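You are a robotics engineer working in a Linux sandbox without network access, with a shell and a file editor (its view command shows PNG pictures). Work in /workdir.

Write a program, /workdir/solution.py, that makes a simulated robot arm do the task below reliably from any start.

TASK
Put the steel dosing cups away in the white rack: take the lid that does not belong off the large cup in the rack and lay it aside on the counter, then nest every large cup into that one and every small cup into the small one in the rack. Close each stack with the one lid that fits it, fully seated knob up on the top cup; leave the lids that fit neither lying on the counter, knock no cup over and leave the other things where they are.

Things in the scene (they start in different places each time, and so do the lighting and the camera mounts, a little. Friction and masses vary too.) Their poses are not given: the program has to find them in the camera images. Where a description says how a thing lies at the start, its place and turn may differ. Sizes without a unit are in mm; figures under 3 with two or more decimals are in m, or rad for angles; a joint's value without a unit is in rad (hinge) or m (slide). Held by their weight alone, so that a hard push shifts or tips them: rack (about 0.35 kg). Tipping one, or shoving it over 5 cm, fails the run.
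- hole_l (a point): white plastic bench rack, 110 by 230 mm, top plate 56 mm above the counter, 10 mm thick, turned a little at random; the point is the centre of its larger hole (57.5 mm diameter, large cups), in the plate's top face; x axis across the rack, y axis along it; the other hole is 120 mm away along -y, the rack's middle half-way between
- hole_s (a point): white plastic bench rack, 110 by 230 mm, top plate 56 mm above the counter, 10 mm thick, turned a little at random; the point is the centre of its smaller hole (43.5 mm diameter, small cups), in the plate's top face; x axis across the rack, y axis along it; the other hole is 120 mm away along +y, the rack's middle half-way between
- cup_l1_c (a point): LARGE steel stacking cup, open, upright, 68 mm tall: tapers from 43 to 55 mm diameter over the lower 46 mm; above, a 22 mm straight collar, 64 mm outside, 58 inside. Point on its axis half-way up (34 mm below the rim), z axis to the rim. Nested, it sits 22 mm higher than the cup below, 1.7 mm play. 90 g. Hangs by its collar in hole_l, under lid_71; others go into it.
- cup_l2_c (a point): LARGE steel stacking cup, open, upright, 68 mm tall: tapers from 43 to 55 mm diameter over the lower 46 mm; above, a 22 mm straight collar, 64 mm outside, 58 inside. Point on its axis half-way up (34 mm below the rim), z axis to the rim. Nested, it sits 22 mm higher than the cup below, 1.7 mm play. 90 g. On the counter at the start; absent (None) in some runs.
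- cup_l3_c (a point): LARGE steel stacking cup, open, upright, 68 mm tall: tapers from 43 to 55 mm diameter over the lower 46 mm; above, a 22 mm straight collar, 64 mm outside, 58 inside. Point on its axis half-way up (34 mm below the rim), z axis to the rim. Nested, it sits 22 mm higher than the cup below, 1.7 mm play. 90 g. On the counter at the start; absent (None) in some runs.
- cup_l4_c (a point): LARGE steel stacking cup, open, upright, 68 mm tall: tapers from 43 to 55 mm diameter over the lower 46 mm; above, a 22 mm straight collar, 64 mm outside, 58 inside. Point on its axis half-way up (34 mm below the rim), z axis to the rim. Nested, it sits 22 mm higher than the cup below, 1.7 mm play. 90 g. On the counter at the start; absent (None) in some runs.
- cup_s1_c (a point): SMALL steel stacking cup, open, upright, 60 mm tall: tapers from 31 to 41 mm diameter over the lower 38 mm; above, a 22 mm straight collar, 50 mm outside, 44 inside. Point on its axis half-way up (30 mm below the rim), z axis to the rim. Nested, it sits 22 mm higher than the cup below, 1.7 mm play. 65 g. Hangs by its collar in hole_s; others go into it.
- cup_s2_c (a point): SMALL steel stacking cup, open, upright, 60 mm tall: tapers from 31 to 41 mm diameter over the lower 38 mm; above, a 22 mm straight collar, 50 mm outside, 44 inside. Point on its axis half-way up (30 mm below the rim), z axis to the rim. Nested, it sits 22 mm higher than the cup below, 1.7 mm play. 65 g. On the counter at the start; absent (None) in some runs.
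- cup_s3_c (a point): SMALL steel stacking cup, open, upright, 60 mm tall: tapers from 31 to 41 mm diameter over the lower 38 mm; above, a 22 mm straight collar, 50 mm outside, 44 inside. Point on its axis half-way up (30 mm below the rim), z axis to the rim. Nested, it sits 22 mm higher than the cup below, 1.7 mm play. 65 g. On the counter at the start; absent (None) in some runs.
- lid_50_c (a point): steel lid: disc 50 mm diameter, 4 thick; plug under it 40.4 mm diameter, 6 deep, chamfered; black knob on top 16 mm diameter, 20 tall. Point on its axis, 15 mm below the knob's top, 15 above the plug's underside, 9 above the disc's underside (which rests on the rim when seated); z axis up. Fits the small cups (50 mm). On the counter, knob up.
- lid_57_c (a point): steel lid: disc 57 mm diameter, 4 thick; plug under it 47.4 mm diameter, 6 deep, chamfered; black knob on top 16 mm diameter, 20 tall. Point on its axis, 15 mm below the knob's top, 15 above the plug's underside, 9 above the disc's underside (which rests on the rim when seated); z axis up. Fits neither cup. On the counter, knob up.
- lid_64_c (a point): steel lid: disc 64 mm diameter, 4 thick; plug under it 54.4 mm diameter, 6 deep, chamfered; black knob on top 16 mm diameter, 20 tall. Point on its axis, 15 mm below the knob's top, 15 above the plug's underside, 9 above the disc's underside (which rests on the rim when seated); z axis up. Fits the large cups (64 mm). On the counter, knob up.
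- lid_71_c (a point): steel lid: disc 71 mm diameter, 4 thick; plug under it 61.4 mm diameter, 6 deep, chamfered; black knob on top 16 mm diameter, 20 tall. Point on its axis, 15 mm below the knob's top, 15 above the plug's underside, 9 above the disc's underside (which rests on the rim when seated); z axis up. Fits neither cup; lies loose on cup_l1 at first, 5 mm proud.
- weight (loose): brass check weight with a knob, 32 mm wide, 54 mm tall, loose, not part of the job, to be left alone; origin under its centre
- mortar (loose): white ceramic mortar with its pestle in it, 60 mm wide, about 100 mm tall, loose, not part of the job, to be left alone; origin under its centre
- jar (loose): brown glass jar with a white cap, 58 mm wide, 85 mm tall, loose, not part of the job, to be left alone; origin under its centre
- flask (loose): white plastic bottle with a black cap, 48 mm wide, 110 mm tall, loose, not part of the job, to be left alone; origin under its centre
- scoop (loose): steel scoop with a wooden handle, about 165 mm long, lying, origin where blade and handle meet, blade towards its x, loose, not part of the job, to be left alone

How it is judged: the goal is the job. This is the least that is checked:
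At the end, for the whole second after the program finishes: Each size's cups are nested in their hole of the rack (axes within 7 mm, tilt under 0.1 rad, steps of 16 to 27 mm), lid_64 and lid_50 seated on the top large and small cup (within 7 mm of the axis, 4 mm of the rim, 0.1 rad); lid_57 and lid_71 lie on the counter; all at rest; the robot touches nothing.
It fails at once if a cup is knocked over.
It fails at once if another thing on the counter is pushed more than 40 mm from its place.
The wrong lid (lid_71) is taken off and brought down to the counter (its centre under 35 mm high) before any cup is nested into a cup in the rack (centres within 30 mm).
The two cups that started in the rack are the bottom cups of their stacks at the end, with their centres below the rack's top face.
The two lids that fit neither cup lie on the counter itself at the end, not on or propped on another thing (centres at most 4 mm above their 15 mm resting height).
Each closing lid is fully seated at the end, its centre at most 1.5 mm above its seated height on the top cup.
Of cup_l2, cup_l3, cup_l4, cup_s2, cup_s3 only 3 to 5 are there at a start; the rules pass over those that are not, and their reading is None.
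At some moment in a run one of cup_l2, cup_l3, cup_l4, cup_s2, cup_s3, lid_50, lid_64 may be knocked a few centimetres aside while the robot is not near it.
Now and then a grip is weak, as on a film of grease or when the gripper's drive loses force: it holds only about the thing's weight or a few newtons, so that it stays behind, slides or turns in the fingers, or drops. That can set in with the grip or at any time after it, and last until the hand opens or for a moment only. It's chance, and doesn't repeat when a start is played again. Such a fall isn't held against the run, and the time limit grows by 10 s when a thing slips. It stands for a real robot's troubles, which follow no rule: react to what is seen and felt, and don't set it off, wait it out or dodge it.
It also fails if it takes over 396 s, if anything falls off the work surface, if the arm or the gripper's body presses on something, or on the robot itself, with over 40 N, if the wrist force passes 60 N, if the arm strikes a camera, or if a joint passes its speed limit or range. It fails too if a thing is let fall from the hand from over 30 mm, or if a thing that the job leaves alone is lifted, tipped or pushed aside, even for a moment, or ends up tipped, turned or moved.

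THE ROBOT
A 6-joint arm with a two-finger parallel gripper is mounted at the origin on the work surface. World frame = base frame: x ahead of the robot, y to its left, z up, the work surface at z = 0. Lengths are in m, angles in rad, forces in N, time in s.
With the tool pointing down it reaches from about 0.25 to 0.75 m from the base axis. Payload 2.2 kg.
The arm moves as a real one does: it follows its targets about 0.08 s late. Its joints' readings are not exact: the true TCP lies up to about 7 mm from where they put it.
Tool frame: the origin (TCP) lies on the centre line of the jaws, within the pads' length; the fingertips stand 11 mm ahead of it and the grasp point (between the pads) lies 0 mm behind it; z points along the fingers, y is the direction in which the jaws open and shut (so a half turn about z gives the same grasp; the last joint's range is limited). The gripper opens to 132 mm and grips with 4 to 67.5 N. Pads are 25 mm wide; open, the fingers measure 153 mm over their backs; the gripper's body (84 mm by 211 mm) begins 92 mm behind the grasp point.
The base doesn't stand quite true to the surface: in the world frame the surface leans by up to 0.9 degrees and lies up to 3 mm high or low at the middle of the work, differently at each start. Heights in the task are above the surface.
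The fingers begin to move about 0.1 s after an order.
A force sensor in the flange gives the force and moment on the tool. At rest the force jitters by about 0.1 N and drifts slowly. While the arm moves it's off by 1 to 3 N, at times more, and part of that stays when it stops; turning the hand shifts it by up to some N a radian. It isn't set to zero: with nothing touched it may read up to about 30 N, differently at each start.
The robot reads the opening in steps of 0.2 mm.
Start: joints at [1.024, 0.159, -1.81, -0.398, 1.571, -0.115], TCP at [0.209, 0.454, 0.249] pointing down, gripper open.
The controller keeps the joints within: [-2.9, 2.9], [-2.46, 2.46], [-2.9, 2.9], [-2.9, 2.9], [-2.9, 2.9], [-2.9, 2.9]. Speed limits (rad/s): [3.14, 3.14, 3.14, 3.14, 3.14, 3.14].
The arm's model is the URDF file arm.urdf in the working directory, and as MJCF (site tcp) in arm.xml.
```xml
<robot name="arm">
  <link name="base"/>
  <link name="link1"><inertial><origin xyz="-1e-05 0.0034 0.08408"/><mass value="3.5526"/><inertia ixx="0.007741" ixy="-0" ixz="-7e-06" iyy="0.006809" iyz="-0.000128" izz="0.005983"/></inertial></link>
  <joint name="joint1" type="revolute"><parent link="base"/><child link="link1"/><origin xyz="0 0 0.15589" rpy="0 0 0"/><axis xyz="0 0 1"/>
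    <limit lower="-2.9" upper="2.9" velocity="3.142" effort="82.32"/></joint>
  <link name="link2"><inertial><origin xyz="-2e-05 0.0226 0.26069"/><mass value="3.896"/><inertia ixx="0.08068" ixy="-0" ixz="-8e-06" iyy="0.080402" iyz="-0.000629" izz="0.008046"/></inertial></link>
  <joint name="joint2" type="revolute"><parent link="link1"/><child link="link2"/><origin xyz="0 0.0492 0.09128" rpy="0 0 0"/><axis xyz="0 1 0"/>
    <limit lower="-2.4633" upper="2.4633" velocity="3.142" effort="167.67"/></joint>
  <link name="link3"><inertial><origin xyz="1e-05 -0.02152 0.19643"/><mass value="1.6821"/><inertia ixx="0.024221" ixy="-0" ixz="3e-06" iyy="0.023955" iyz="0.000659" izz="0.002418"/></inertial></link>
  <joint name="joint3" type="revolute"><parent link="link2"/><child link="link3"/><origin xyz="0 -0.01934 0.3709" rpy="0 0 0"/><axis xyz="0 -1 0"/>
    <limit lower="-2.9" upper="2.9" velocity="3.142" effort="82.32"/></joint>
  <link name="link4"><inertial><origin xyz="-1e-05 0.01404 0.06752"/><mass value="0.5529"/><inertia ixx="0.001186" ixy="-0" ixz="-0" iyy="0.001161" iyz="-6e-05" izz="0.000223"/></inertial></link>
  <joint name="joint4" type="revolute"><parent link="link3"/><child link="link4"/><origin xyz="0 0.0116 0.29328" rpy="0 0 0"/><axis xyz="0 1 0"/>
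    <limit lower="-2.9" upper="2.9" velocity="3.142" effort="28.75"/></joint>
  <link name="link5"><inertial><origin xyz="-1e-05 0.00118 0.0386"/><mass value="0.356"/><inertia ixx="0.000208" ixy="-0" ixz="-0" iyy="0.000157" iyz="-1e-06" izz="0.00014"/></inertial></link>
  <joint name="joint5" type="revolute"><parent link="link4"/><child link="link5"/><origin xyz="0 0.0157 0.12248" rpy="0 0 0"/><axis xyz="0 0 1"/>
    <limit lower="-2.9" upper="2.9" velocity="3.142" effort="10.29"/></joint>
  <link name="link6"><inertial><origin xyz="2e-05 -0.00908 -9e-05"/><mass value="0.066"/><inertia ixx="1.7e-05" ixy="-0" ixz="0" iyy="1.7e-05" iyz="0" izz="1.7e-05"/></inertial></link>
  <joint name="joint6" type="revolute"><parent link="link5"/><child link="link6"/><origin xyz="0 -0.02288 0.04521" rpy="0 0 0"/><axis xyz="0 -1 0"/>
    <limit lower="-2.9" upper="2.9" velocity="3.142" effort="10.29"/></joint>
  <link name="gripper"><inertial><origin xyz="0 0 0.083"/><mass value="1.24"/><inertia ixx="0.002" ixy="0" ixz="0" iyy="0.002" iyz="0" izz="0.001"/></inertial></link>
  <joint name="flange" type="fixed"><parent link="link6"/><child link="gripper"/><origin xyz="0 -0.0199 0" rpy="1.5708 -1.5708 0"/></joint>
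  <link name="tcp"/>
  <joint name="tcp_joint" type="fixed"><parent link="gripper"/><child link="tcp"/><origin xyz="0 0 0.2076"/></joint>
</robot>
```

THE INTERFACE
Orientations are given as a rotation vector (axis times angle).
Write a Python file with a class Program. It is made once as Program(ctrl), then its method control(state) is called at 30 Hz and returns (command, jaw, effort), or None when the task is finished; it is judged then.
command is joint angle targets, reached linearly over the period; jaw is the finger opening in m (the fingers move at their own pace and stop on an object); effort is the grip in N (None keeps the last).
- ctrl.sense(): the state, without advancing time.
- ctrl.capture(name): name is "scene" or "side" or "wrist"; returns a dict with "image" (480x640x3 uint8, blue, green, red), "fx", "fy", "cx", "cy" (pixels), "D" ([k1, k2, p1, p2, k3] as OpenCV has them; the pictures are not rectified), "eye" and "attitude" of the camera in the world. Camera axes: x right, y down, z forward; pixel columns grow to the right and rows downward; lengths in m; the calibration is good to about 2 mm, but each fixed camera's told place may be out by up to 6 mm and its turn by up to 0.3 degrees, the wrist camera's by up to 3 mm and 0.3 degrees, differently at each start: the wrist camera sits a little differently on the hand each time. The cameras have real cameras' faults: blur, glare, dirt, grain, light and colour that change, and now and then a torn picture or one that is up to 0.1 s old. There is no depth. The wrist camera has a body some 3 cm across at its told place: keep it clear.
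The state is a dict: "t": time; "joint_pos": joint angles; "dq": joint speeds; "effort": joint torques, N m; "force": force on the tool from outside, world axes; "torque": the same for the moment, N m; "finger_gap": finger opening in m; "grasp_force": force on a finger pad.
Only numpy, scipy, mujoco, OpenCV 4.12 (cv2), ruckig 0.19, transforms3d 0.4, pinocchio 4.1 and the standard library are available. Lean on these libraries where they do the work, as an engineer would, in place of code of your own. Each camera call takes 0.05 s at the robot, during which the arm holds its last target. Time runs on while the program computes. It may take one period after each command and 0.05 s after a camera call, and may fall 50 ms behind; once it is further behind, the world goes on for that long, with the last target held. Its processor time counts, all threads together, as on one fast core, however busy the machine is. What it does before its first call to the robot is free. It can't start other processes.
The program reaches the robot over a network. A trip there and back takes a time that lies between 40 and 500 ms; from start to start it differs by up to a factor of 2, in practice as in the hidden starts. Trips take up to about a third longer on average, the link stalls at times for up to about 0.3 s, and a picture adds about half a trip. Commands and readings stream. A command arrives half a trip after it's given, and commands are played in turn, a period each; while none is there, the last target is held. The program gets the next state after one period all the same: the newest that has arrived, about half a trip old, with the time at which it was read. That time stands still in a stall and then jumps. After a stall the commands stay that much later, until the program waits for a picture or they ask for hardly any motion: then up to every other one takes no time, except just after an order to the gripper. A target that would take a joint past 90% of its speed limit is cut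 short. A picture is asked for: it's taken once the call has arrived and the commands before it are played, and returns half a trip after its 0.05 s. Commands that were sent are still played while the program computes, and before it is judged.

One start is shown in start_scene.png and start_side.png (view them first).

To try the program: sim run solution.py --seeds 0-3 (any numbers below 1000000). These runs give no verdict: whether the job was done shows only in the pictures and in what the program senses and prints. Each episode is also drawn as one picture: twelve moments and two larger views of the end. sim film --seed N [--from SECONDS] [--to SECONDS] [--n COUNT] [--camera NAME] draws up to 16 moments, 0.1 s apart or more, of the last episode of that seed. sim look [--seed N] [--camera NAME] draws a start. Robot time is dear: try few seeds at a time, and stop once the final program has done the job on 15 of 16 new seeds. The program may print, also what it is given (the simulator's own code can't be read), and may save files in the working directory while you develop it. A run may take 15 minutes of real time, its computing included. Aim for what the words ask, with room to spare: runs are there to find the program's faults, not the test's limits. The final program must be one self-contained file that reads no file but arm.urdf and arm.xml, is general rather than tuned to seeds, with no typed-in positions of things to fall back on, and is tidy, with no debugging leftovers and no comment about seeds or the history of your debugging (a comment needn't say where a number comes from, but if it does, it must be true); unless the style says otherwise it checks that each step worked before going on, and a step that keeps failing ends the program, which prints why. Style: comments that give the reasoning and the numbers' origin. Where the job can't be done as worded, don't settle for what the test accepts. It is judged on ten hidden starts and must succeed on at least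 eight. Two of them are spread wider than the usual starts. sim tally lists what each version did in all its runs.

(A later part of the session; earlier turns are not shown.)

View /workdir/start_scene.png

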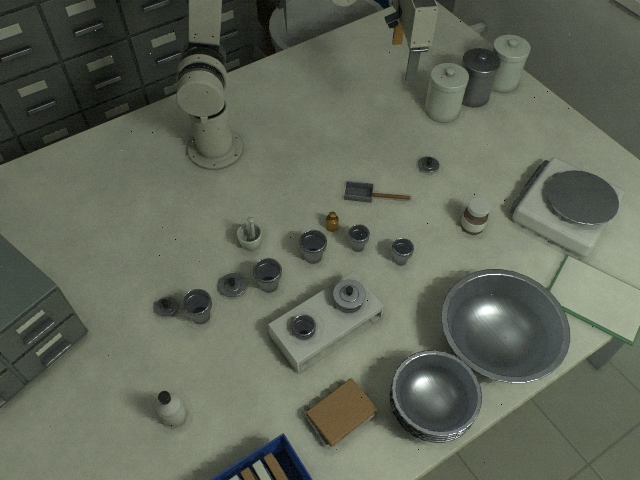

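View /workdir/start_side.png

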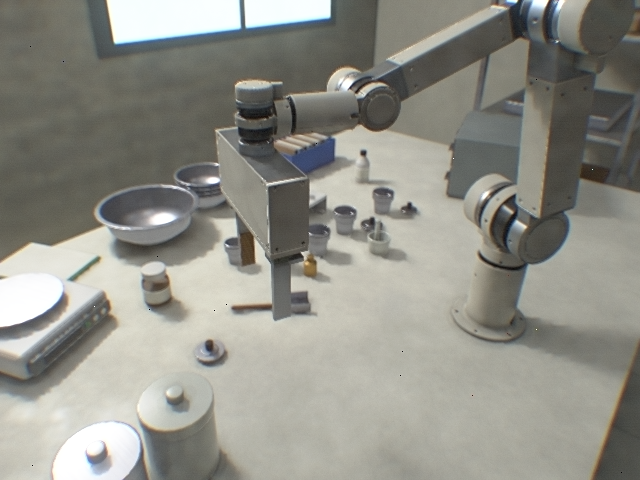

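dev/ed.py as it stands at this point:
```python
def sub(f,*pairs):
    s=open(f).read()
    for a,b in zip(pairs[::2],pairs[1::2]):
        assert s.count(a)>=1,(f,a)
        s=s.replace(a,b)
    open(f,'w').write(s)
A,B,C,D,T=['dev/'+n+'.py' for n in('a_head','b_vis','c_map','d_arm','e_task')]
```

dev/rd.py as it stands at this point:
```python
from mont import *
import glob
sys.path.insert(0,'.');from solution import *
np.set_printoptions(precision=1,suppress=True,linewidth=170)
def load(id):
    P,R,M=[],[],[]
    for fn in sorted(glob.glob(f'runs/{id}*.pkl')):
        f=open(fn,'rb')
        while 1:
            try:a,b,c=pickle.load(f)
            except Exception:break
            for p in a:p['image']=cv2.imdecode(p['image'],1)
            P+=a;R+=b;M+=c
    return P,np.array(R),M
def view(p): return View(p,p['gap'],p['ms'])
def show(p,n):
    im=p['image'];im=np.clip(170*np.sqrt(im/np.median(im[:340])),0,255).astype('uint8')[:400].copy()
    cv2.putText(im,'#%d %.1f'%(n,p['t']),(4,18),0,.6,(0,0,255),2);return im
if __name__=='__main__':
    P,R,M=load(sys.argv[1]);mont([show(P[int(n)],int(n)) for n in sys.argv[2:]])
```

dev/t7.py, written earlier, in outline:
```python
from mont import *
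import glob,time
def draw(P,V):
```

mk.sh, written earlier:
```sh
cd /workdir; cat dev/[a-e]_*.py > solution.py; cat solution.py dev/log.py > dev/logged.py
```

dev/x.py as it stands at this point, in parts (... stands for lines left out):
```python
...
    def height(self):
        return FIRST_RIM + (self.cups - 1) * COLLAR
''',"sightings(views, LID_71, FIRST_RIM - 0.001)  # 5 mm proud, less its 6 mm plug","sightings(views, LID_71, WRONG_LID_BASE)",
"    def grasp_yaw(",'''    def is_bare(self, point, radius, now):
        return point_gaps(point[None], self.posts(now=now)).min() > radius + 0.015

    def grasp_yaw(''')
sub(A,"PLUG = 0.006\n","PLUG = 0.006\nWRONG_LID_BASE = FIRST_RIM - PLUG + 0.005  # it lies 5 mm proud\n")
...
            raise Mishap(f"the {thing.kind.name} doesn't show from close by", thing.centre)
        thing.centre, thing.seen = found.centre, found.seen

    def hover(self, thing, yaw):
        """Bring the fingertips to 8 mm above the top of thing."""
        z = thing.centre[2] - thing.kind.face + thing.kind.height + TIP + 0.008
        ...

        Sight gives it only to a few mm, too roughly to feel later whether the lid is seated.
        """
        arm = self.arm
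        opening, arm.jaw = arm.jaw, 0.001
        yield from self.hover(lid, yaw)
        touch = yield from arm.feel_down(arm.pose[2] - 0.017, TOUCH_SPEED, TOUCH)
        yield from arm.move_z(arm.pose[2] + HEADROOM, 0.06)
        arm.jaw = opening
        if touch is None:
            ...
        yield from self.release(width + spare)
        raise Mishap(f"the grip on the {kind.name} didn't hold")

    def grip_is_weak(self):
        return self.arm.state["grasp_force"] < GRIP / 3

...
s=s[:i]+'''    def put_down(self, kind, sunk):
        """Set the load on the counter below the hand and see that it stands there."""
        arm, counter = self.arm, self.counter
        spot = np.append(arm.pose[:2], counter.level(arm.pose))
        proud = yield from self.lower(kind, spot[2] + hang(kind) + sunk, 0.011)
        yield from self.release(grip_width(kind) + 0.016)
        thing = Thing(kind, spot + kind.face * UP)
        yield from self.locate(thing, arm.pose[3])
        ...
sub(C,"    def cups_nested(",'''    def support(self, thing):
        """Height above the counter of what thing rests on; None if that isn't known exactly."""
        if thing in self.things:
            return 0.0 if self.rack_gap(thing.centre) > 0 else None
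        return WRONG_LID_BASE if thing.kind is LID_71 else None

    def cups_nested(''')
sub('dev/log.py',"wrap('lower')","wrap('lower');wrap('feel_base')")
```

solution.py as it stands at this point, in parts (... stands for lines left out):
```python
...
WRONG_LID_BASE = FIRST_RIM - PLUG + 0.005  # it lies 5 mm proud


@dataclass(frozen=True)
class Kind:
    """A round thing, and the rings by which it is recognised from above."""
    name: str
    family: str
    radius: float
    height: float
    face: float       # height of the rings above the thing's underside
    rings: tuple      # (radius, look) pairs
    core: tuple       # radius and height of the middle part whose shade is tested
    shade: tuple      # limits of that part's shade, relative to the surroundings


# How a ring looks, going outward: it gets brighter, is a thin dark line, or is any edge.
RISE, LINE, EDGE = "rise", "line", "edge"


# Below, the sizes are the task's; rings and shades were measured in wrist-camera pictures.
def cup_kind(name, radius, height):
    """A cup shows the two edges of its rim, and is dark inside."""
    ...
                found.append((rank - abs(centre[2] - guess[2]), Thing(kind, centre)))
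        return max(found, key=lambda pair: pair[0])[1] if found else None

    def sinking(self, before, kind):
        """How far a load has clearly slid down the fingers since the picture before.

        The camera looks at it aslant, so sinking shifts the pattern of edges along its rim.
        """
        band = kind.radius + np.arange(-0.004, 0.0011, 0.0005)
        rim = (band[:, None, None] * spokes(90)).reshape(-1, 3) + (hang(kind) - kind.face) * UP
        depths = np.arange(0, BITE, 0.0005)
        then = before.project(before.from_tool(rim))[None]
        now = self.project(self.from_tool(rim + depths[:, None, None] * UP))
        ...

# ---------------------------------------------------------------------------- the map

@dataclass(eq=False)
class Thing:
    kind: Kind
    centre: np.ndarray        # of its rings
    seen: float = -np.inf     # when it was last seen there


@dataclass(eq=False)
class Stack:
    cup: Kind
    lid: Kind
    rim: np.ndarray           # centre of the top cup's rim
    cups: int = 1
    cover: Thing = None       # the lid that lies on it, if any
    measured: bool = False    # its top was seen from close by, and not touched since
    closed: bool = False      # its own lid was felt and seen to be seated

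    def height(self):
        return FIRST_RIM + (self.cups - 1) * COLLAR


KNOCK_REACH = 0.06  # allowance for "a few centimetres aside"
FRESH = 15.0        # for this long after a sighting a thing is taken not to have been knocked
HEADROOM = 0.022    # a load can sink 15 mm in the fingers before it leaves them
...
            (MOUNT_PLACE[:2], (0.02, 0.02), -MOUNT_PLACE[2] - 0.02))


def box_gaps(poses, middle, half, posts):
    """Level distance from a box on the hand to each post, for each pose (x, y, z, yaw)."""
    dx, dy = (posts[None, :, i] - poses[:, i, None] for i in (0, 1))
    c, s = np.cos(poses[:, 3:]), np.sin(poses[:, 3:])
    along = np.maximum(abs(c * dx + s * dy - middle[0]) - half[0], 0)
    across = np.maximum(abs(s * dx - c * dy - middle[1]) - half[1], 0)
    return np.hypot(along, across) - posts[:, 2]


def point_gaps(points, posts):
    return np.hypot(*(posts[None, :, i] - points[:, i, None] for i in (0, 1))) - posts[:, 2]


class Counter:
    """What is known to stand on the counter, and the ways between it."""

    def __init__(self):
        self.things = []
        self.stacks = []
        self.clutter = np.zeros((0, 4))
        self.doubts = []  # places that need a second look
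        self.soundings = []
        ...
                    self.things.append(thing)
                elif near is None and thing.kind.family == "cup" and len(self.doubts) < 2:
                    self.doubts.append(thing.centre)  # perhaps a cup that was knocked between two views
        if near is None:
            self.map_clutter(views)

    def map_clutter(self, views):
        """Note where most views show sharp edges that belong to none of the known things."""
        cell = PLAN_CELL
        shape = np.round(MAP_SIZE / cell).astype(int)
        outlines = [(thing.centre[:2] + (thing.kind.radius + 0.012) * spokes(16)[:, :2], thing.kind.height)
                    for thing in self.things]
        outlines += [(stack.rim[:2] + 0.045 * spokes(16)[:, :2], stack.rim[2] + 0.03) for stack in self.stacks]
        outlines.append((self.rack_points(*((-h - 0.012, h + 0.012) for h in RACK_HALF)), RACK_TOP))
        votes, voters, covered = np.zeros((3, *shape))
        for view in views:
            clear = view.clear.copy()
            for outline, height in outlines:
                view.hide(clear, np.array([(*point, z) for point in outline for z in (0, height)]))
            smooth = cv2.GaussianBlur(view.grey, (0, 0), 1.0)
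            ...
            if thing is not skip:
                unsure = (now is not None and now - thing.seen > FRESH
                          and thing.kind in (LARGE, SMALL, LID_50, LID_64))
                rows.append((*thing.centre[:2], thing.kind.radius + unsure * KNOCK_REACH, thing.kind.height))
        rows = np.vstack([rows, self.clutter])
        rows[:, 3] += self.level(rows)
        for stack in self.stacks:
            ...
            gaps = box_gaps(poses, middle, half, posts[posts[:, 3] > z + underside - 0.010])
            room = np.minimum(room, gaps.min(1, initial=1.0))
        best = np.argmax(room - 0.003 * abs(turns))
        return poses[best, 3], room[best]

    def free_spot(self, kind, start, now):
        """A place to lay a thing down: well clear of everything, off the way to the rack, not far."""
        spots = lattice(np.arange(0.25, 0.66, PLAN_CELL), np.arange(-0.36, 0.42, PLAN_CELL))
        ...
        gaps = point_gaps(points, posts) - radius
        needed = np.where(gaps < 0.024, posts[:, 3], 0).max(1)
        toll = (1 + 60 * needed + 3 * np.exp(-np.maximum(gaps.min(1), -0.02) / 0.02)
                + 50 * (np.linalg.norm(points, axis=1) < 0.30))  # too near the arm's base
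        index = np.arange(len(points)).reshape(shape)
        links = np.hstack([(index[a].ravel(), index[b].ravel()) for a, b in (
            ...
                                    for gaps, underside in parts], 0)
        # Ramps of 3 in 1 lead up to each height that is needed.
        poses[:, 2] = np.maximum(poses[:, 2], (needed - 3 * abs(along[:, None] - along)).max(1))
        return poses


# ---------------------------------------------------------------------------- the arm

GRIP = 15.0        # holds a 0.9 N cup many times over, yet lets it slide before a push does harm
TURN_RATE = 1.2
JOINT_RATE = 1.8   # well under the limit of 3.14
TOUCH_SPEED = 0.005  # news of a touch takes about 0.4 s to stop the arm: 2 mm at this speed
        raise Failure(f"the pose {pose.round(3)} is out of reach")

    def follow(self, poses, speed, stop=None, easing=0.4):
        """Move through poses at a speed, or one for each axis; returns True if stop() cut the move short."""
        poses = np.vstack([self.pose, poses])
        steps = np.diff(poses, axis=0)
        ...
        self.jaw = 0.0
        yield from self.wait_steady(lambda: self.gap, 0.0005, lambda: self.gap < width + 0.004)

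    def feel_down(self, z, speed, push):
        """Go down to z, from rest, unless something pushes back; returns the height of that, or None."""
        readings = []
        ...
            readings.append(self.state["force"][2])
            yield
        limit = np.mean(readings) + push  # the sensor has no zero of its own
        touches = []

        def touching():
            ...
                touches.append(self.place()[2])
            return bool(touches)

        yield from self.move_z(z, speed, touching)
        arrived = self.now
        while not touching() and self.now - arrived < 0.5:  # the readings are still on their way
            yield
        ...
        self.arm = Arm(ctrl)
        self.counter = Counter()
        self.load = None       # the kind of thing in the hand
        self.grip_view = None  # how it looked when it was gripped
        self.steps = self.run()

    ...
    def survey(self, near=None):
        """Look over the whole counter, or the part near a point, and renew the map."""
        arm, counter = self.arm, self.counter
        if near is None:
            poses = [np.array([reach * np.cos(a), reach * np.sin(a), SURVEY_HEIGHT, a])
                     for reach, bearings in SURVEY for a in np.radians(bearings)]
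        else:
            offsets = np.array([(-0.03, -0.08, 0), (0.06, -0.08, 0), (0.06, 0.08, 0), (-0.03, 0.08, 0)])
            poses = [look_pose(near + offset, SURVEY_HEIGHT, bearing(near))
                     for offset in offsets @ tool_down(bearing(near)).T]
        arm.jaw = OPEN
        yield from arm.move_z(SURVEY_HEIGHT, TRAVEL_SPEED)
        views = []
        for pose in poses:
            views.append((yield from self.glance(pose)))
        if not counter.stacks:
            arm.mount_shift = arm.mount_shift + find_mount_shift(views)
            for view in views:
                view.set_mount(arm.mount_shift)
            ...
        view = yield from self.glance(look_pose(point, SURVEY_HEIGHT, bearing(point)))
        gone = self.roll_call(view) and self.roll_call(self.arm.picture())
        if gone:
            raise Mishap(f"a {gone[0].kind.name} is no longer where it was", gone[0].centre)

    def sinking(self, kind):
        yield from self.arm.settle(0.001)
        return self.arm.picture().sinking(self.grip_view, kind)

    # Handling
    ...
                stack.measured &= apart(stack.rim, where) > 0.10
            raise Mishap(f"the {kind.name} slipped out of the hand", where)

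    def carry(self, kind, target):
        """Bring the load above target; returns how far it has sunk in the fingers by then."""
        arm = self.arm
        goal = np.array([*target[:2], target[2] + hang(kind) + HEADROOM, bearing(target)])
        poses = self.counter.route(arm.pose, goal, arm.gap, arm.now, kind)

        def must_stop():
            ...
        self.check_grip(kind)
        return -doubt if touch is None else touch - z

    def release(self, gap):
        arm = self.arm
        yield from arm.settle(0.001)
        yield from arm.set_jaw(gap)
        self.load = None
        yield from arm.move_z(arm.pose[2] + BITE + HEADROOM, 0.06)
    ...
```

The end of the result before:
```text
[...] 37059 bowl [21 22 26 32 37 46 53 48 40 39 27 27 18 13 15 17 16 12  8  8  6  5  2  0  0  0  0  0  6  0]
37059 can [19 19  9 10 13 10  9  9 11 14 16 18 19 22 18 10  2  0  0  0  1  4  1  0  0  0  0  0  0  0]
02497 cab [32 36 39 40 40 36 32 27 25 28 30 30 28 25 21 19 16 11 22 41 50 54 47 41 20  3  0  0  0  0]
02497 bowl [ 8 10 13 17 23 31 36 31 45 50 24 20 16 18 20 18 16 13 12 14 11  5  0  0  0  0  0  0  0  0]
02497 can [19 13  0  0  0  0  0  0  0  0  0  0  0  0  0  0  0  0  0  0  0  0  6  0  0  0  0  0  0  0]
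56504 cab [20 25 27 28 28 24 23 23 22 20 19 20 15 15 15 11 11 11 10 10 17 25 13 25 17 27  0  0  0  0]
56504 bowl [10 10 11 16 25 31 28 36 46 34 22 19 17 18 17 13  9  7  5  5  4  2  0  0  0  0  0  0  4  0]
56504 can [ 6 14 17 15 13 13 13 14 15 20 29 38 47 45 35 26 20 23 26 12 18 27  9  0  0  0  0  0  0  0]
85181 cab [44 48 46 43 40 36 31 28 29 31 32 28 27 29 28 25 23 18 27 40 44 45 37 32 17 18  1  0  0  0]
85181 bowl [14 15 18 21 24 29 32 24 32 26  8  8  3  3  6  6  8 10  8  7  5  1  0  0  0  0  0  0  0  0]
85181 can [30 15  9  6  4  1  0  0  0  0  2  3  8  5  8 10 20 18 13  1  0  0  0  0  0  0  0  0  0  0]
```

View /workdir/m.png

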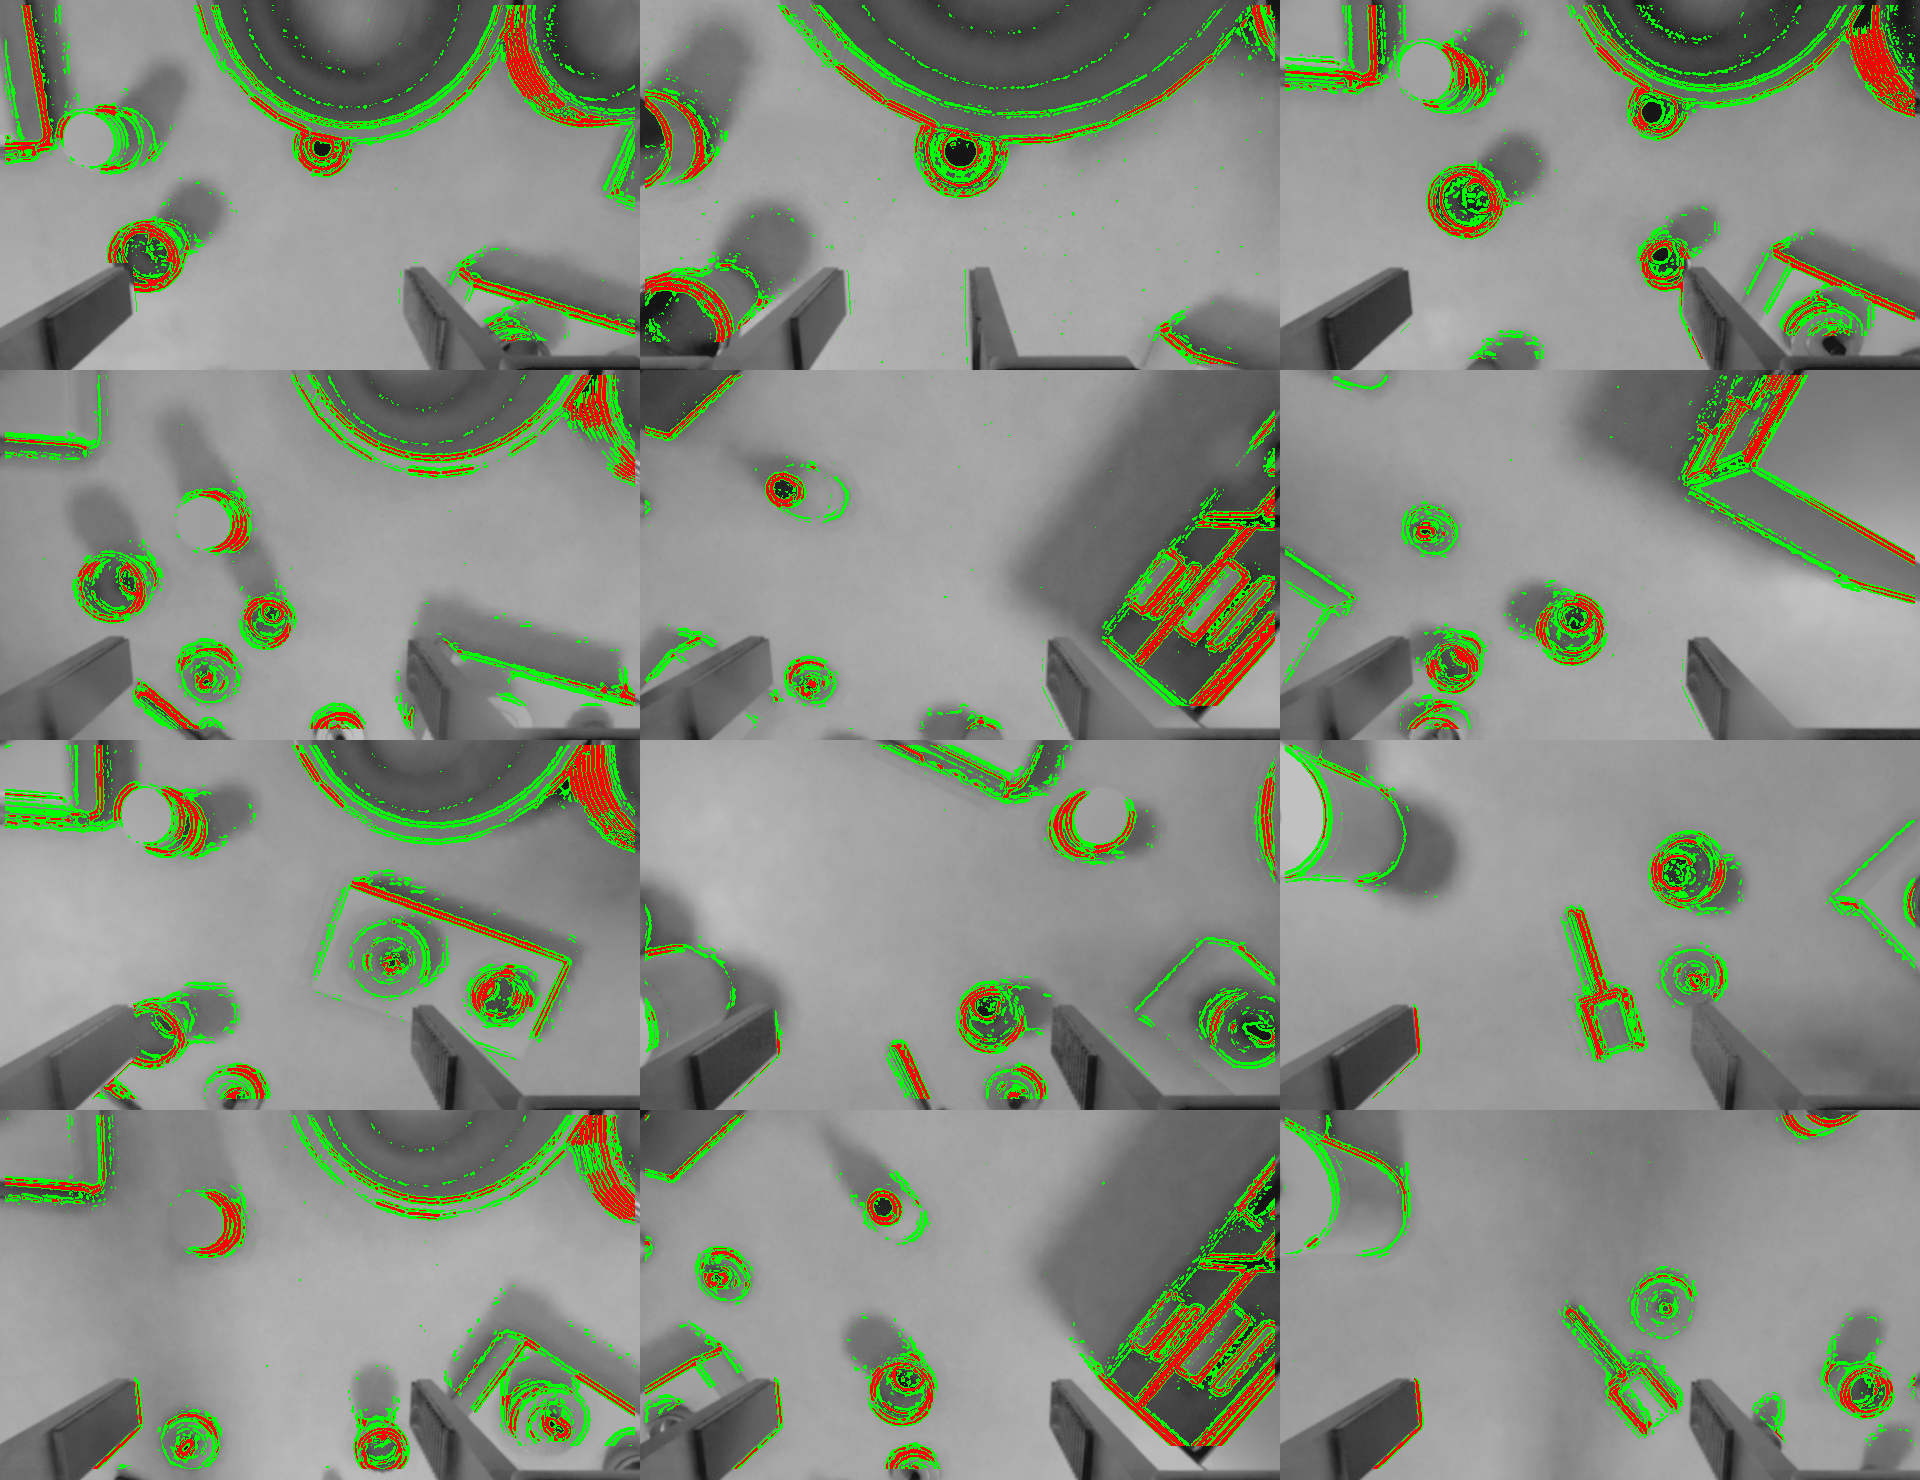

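```bash
cd /workdir; cat > dev/x.py <<'E'
from ed import *
def cut(f,a,b,new):
    s=open(f).read();i=s.index(a);j=s.index(b,i);open(f,'w').write(s[:i]+new+s[j:])
sub(B,"def sinking(self, before, kind):","def sinking(self, before, kind, offset):"," + (hang(kind) - kind.face) * UP\n        depths"," + (-offset, 0, hang(kind) - kind.face)\n        depths")
cut(C,"def box_gaps","def point_gaps",'''def box_gaps(poses, middle, half, posts):
    """Level distance from a box on the hand to each post (negative inside), for each pose."""
    dx, dy = (posts[None, :, i] - poses[:, i, None] for i in (0, 1))
    c, s = np.cos(poses[:, 3:]), np.sin(poses[:, 3:])
    along = abs(c * dx + s * dy - middle[0]) - half[0]
    across = abs(s * dx - c * dy - middle[1]) - half[1]
    off_corner = np.minimum(along, across) > 0
    return np.where(off_corner, np.hypot(along, across), np.maximum(along, across)) - posts[:, 2]


''')
cut(C,"    def map_clutter","    def posts",'''    def strange_edges(self, view, margin):
        """Masks of the part of view that shows no known thing, and of its strong and its long edges."""
        outlines = [(thing.centre[:2] + (thing.kind.radius + margin) * spokes(16)[:, :2], thing.kind.height)
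                    for thing in self.things]
        outlines += [(stack.rim[:2] + 0.045 * spokes(16)[:, :2], stack.rim[2] + 0.03) for stack in self.stacks]
        outlines.append((self.rack_points(*((-h - 0.012, h + 0.012) for h in RACK_HALF)), RACK_TOP))
        clear = cv2.erode(view.clear, disc(4))
        for outline, height in outlines:
            view.hide(clear, np.array([(*point, z) for point in outline for z in (0, height)]))
        # Hardly any shadow reaches 0.03. Furniture can be as faint as 0.012, but its edges are long.
        sharpness = abs(cv2.GaussianBlur(view.grey, (0, 0), 1.0) - cv2.GaussianBlur(view.grey, (0, 0), 2.0))
        faint = cv2.morphologyEx(np.uint8(sharpness * clear > 0.012), cv2.MORPH_CLOSE, disc(1))
        _, labels, boxes, _ = cv2.connectedComponentsWithStats(faint)
        long = faint * (np.hypot(boxes[:, cv2.CC_STAT_WIDTH], boxes[:, cv2.CC_STAT_HEIGHT]) > 70)[labels]
        return clear, clear * (sharpness > 0.03), clear * long

    def map_clutter(self, views):
        """Note where most views show edges that belong to none of the known things."""
        shape = np.round(MAP_SIZE / PLAN_CELL).astype(int)
        low_votes, high_votes, covered = np.zeros((3, *shape))
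        for view in views:
            clear, strong, long = self.strange_edges(view, 0.012)
            covered += view.from_above(view.clear, MAP_ORIGIN, shape, PLAN_CELL, BOWL_RIM)
            for votes, edges, z in ((low_votes, strong, 0.01), (high_votes, long, BOWL_RIM)):
                ballot = clear * (cv2.dilate(edges, disc(8)) - 0.45)
                votes += view.from_above(ballot, MAP_ORIGIN, shape, PLAN_CELL, z)
        # What runs out of the surveyed area is furniture. The rest is the scoop, which is low,
        # unless one of the taller bystanders went unrecognised.
        blobs, _ = ndimage.label(high_votes > 0, np.ones((3, 3)))
        outside = ndimage.binary_dilation(covered == 0, iterations=3, border_value=1)
        low = max([0.035] + [kind.height for kind in BYSTANDERS if not self.loose(kind)])
        self.clutter, self.furniture = (
            as_posts(MAP_ORIGIN + np.argwhere(cells) * PLAN_CELL, PLAN_CELL / 2, height) for cells, height
            in ((low_votes > 0, low), ((blobs > 0) & np.isin(blobs, blobs[outside]), FURNITURE_HEIGHT)))

    def trace_furniture(self, point, view):
        """Redraw any furniture next to point exactly, from a view from straight above it."""
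        cell, reach = 0.001, 0.075
        near = point_gaps(point[None], self.furniture)[0] < reach - 0.015
        edges = view.from_above(self.strange_edges(view, 0.007)[2], point[:2] - reach, (150, 150), cell, BOWL_RIM)
        cells = np.argwhere(edges > 0.5).astype(np.int32)
        if near.any() and len(cells) > 30:
            # The hull bridges the stretch where the thing at point was masked out.
            corners = point[:2] - reach + cv2.convexHull(cells)[:, 0] * cell
            outline = np.linspace(corners, np.roll(corners, 1, 0), 20).reshape(-1, 2)
            self.furniture = np.vstack([self.furniture[~near], as_posts(outline, 0.0, FURNITURE_HEIGHT)])

''')
cut(C,"    def grasp_yaw","    def free_spot",'''    def plan_grasp(self, thing, refused):
        """The grasp that leaves the hand most room, unlike the refused ones that met something."""
        kind = thing.kind
        turn, offset, spare = lattice(np.radians(np.arange(-95, 96, 5)), np.linspace(-0.008, 0.008, 5),
                                      (0.020, 0.010)).T
        yaw, z = bearing(thing.centre) + turn, thing.centre[2] - kind.face + hang(kind)
        poses = np.column_stack([thing.centre[0] + offset * np.cos(yaw), thing.centre[1] + offset * np.sin(yaw),
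                                 np.full_like(yaw, z), yaw])
        posts = self.posts(skip=thing)
        is_furniture = posts[:, 3] > FURNITURE_HEIGHT - 0.03

        def room(parts, among):
            return np.min([box_gaps(poses, middle, half, posts[among & (posts[:, 3] > z + underside - 0.008)])
                           .min(1, initial=0.025) for middle, half, underside in parts], 0)

        fingers, *upper = hand_parts(grip_width(kind) + spare[:, None])
        sure = np.minimum(room([fingers], True), room(upper, ~is_furniture))
        unsure = room(upper, is_furniture)  # the body passes over most furniture, but not all
        # The first 8 mm of room are worth an off-centre grip or a narrower opening; more is not.
        merit = (4 * np.minimum(sure, 0.008) + sure + 0.5 * unsure + 0.02 * (unsure > 0.005)
                 - 2 * abs(offset) + 0.8 * spare - 0.003 * abs(turn))
        for pose in refused:
            merit -= 0.03 * (apart(poses.T, pose) < 0.003) * (abs(np.sin(yaw - pose[3])) < 0.2)
        best = merit.argmax()
        return Grasp(yaw[best], offset[best], grip_width(kind) + spare[best],
                     tight=min(sure[best], unsure[best]) < 0.005)

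    def way_out(self, point, radius):
        """A level shift that takes a load out from under furniture; None if it isn't under any."""
        if point_gaps(point[None], self.furniture).min(initial=1.0) > radius + 0.006:
            return None
        shifts = 0.045 * spokes(36)
        posts = self.posts()
        room = sum(point_gaps(point + part * shifts, posts).min(1) for part in (0.3, 0.6, 1.0))
        return shifts[room.argmax()]

''')
sub(C,"KNOCK_REACH =",'''@dataclass
class Grasp:
    yaw: float
    offset: float   # of the TCP from the thing's axis, along the pads' width
    opening: float
    tight: bool     # the hand may meet something on its way down

    def pose(self, point, z, yaw=None):
        """The hand's pose that has the thing's axis at point."""
        yaw = self.yaw if yaw is None else yaw
        return np.array([*point[:2] + self.offset * tool_down(yaw)[:2, 0], z, yaw])


# By parallax in recorded surveys: the rim of the big bowl, which a cup can stand under, and
# the tallest piece of furniture.
BOWL_RIM = 0.085
FURNITURE_HEIGHT = 0.23
KNOCK_REACH =''',"class Counter:",'''def as_posts(points, radius, top):
    return np.column_stack([points, np.tile((radius, top), (len(points), 1))])


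def ceiling(reach):
    """The greatest height of the TCP at a distance from the base.

    From arm.xml: pointing down, the TCP is 0.168 beyond joint 4 and as far below it as the
    shoulder is high; the two long links span 0.664, of which 0.65 is used.
    """
    return np.sqrt(np.maximum(0.65 ** 2 - (reach - 0.168) ** 2, 0.0))


class Counter:''',"self.clutter = np.zeros((0, 4))","self.clutter = self.furniture = np.zeros((0, 4))","[rows, self.clutter]","[rows, self.clutter, self.furniture]",
"                rows.append((*thing.centre[:2], thing.kind.radius + unsure * KNOCK_REACH, thing.kind.height))","                rows.append((*thing.centre[:2], thing.kind.radius + unsure * KNOCK_REACH,\n                             self.support(thing) + thing.kind.height))",
"return 0.0 if self.rack_gap(thing.centre) > 0 else None","return 0.0 if self.rack_gap(thing.centre) > 0.005 else RACK_TOP",
"        if near is None:\n            self.map_clutter(views)\n",'''        if near is None:
            self.map_clutter(views)
        elif self.missing():
            self.search_rack_plate(views, [kind for kind in kinds if kind not in covers])

    def search_rack_plate(self, views, kinds):
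        """Something that slipped out of the hand may have come to stand on the rack's top plate."""
        found = [(match, thing) for kind in kinds if kind.family == "cup" or not self.loose(kind)
                 for match, thing in sightings(views, kind, RACK_TOP)
                 if match > 0.24 and self.rack_gap(thing.centre) < 0.002
                 and all(apart(thing.centre, stack.rim) > stack.cup.radius + 0.6 * kind.radius
                         for stack in self.stacks)]
        if found:
            self.things.append(max(found, key=lambda pair: pair[0])[1])
''',
"        return poses\n","        poses[:, 2] = np.minimum(poses[:, 2], ceiling(np.linalg.norm(poses[:, :2], axis=1)))\n        return poses\n",
"+ 50 * (np.linalg.norm(points, axis=1) < 0.30))  # too near the arm's base","+ 50 * (abs(np.linalg.norm(points, axis=1) - 0.52) > 0.22))  # keeps to a reach of 0.30 to 0.74")
cut(D,"    def feel_down","        touches = []",'''    def feel_down(self, z, speed, quick_to=None):
        """Go down to z, unless something pushes back; returns the height of that, or None.

        Above the height quick_to, where no touch is expected, the hand may go faster.
        """
        readings = []
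        for _ in range(4):
            readings.append(self.state["force"][2])
            yield
        limit = np.mean(readings) + TOUCH  # the sensor has no zero of its own
''')
sub(D,"        yield from self.move_z(z, speed, touching)\n",'''        start = self.pose[2]
        heights = (start if quick_to is None else min(quick_to, start), z)
        yield from self.follow([(*self.pose[:2], height, self.pose[3]) for height in heights],
                               np.array([[0.03], [speed]]), touching, 0.3)
''',"at a speed, or one for each axis;","at a speed (or one per axis, or per leg);","TURN_RATE = 1.2","TOUCH = 2.5        # the force's error in slow moves was seen to stay under 1.5 N\nTURN_RATE = 1.2")
cut(T,"    def hover(","    def grip_is_weak",'''    def hover(self, thing):
        """Bring the fingertips to 8 mm above the top of thing."""
        arm, grasp = self.arm, self.grasp
        z = thing.centre[2] - thing.kind.face + thing.kind.height + TIP + 0.008
        yield from self.travel(grasp.pose(thing.centre, z + 0.017), 0.15)
        if grasp.tight:  # feel the way, the first time
            yield from arm.settle(0.001)
            yield from self.reach_down(thing, z, 2.5 * TOUCH_SPEED)
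            grasp.tight = False
        else:
            yield from arm.move_z(z, 0.08)
            yield from arm.settle(0.001)

    def reach_down(self, thing, z, speed):
        arm = self.arm
        if (yield from arm.feel_down(z, speed)) is not None:
            self.refused.append(arm.pose)
            yield from arm.move_z(arm.pose[2] + BITE + HEADROOM, 0.06)
            raise Mishap(f"the hand met something beside the {thing.kind.name}")

    def feel_base(self, lid):
        """Height of a lid's underside, from a touch on its knob with the shut fingers.

        Sight gives it only to a few mm, too roughly to feel later whether the lid is seated.
        """
        arm = self.arm
        arm.jaw = 0.001
        yield from self.hover(lid)
        touch = yield from arm.feel_down(arm.pose[2] - 0.017, TOUCH_SPEED)
        yield from arm.move_z(arm.pose[2] + HEADROOM, 0.06)
        arm.jaw = self.grasp.opening
        if touch is None:
            raise Mishap(f"the knob of {lid.kind.name} wasn't felt", lid.centre)
        return touch - TIP - lid.kind.height

    def pick(self, thing):
        """Find a thing exactly and take it: a cup by its collar, a lid by its knob."""
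        counter, kind = self.counter, thing.kind
        yield from self.check_surroundings(thing.centre)
        self.grasp = counter.plan_grasp(thing, self.refused)
        self.arm.jaw = self.grasp.opening
        yield from self.locate(thing, self.grasp.yaw)
        support = counter.support(thing)
        if kind.family == "cup":
            counter.add_sounding(thing.centre - (kind.face + support) * UP)
            base = counter.level(thing.centre) + support
        else:
            base = yield from self.feel_base(thing)
            if support is not None:
                counter.add_sounding((*thing.centre[:2], base - support), felt=True)
        for attempt in range(2):
            # A failed grip may have shifted it, and the touch by enough to matter for a closing lid.
            if attempt or kind in (LID_50, LID_64):
                yield from self.locate(thing, self.grasp.yaw)
            thing.centre[2] = base + kind.face
            if (yield from self.grip(thing)):
                counter.forget(thing)
                self.load = kind
                return
            self.say(f"the grip on the {kind.name} didn't hold")
        raise Mishap(f"the {kind.name} can't be lifted")

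    def grip(self, thing):
        """Grip thing and lift it just clear; unless it's seen and felt to be held, put it back."""
        arm, kind = self.arm, thing.kind
        z = thing.centre[2] - kind.face + hang(kind)
        yield from self.hover(thing)
        yield from self.reach_down(thing, z, 0.02)
        yield from arm.close_jaw(grip_width(kind))
        if abs(arm.gap - grip_width(kind)) < 0.003 and not self.grip_is_weak():
            self.grip_view = arm.picture()
            yield from arm.move_z(z + 0.009, 0.04)
            if (yield from self.sinking(kind)) < 0.002 and not (self.dropped(kind) or self.grip_is_weak()):
                return True
            yield from arm.feel_down(z, TOUCH_SPEED)
        yield from self.release()
        return False

''')
sub(T,"def release(self, gap):","def release(self):","arm.set_jaw(gap)","arm.set_jaw(self.grasp.opening)","self.release(grip_width(kind) + 0.016)","self.release()",
"sinking(self.grip_view, kind)","sinking(self.grip_view, kind, self.grasp.offset)",
"        self.grip_view = None","        self.grasp = None      # how it is held\n        self.refused = []      # poses at which the hand met something\n        self.grip_view = None",
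"gone[0].centre)\n","gone[0].centre)\n        self.counter.trace_furniture(point, view)\n",
"        goal = np.array([*target[:2], target[2] + hang(kind) + HEADROOM, bearing(target)])\n",
"""        shift = self.counter.way_out(self.load_place(), kind.radius)
        if shift is not None:
            yield from arm.follow([arm.pose + np.append(shift, 0)], 0.04)
        goal = self.grasp.pose(target, target[2] + hang(kind) + HEADROOM, bearing(target))
""","    def carry(",'''    def load_place(self):
        """The point on the counter below the load."""
        place = self.arm.pose[:2] - self.grasp.offset * tool_down(self.arm.pose[3])[:2, 0]
        return np.append(place, self.counter.level(place))

    def carry(''',"spot = np.append(arm.pose[:2], counter.level(arm.pose))","spot = self.load_place()",
"""        arm = self.arm
        touch = yield from arm.feel_down(z + doubt, 0.035, 4.0)
        if touch is None:
            touch = yield from arm.feel_down(z - doubt, TOUCH_SPEED, TOUCH)
""","        touch = yield from self.arm.feel_down(z - doubt, TOUCH_SPEED, quick_to=z + doubt)\n")
cut('dev/log.py',"_gy=","_ts=",'''_gy=Counter.plan_grasp
def _g(s,t,*a):
    r=_gy(s,t,*a);note(' grasp',t.kind.name,t.centre*1e3,'turn %.0f off %.0f open %.0f'%(np.degrees(r.yaw-bearing(t.centre)),r.offset*1e3,r.opening*1e3),'TIGHT'*int(r.tight));return r
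Counter.plan_grasp=_g
''')
E
python3 dev/x.py && sh dev/mk.sh; cat > dev/y.py <<'E'
from rd import *
from t7 import draw
def one(id):
    P,R,M=load(id);V=[view(p) for p in P[:16]];sh=find_mount_shift(V)
    for v in V:v.set_mount(sh)
    c=Counter();c.find_rack(V);c.take_stock(V)
    if id=='37059':t=[t for t in c.loose(SMALL) if t.centre[0]>.7][0];c.trace_furniture(t.centre,view(P[49]))
    im=draw(c.posts(),V)
    for t in c.loose(LARGE,SMALL,LID_50,LID_64)+[c.stacks[0].cover]:
        g=c.plan_grasp(t,[]);p=g.pose(t.centre,0)
        if g.tight or g.offset:print(id,t.kind.name,t.centre*1e3,g,c.way_out(t.centre,t.kind.radius))
        for m,h,u in hand_parts(g.opening)[:1]:
            q=p[:2]+(np.array([[1,1],[1,-1],[-1,-1],[-1,1]])*h)@tool_down(p[3])[:2,:2].T
            cv2.polylines(im,[((q-MAP_ORIGIN)/.0015)[:,::-1].astype('i')],True,(0,255,255))
    return im
import multiprocessing as mp
mont(mp.Pool(4).map(one,sys.argv[1:]),2)
E
cp dev/y.py dev/maps.py; python3 -W ignore dev/y.py 37059 02497 56504 85181
```

View /workdir/m.png

```text
85181 lid_50 [ 684. -242.   10.] Grasp(yaw=np.float64(0.096275172699609), offset=np.float64(0.0), opening=np.float64(0.036000000000000004), tight=np.True_) None
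37059 small cup [712. 230.  60.] Grasp(yaw=np.float64(0.13791950324964355), offset=np.float64(-0.008), opening=np.float64(0.07), tight=np.True_) [-0. -0.  0.]
```

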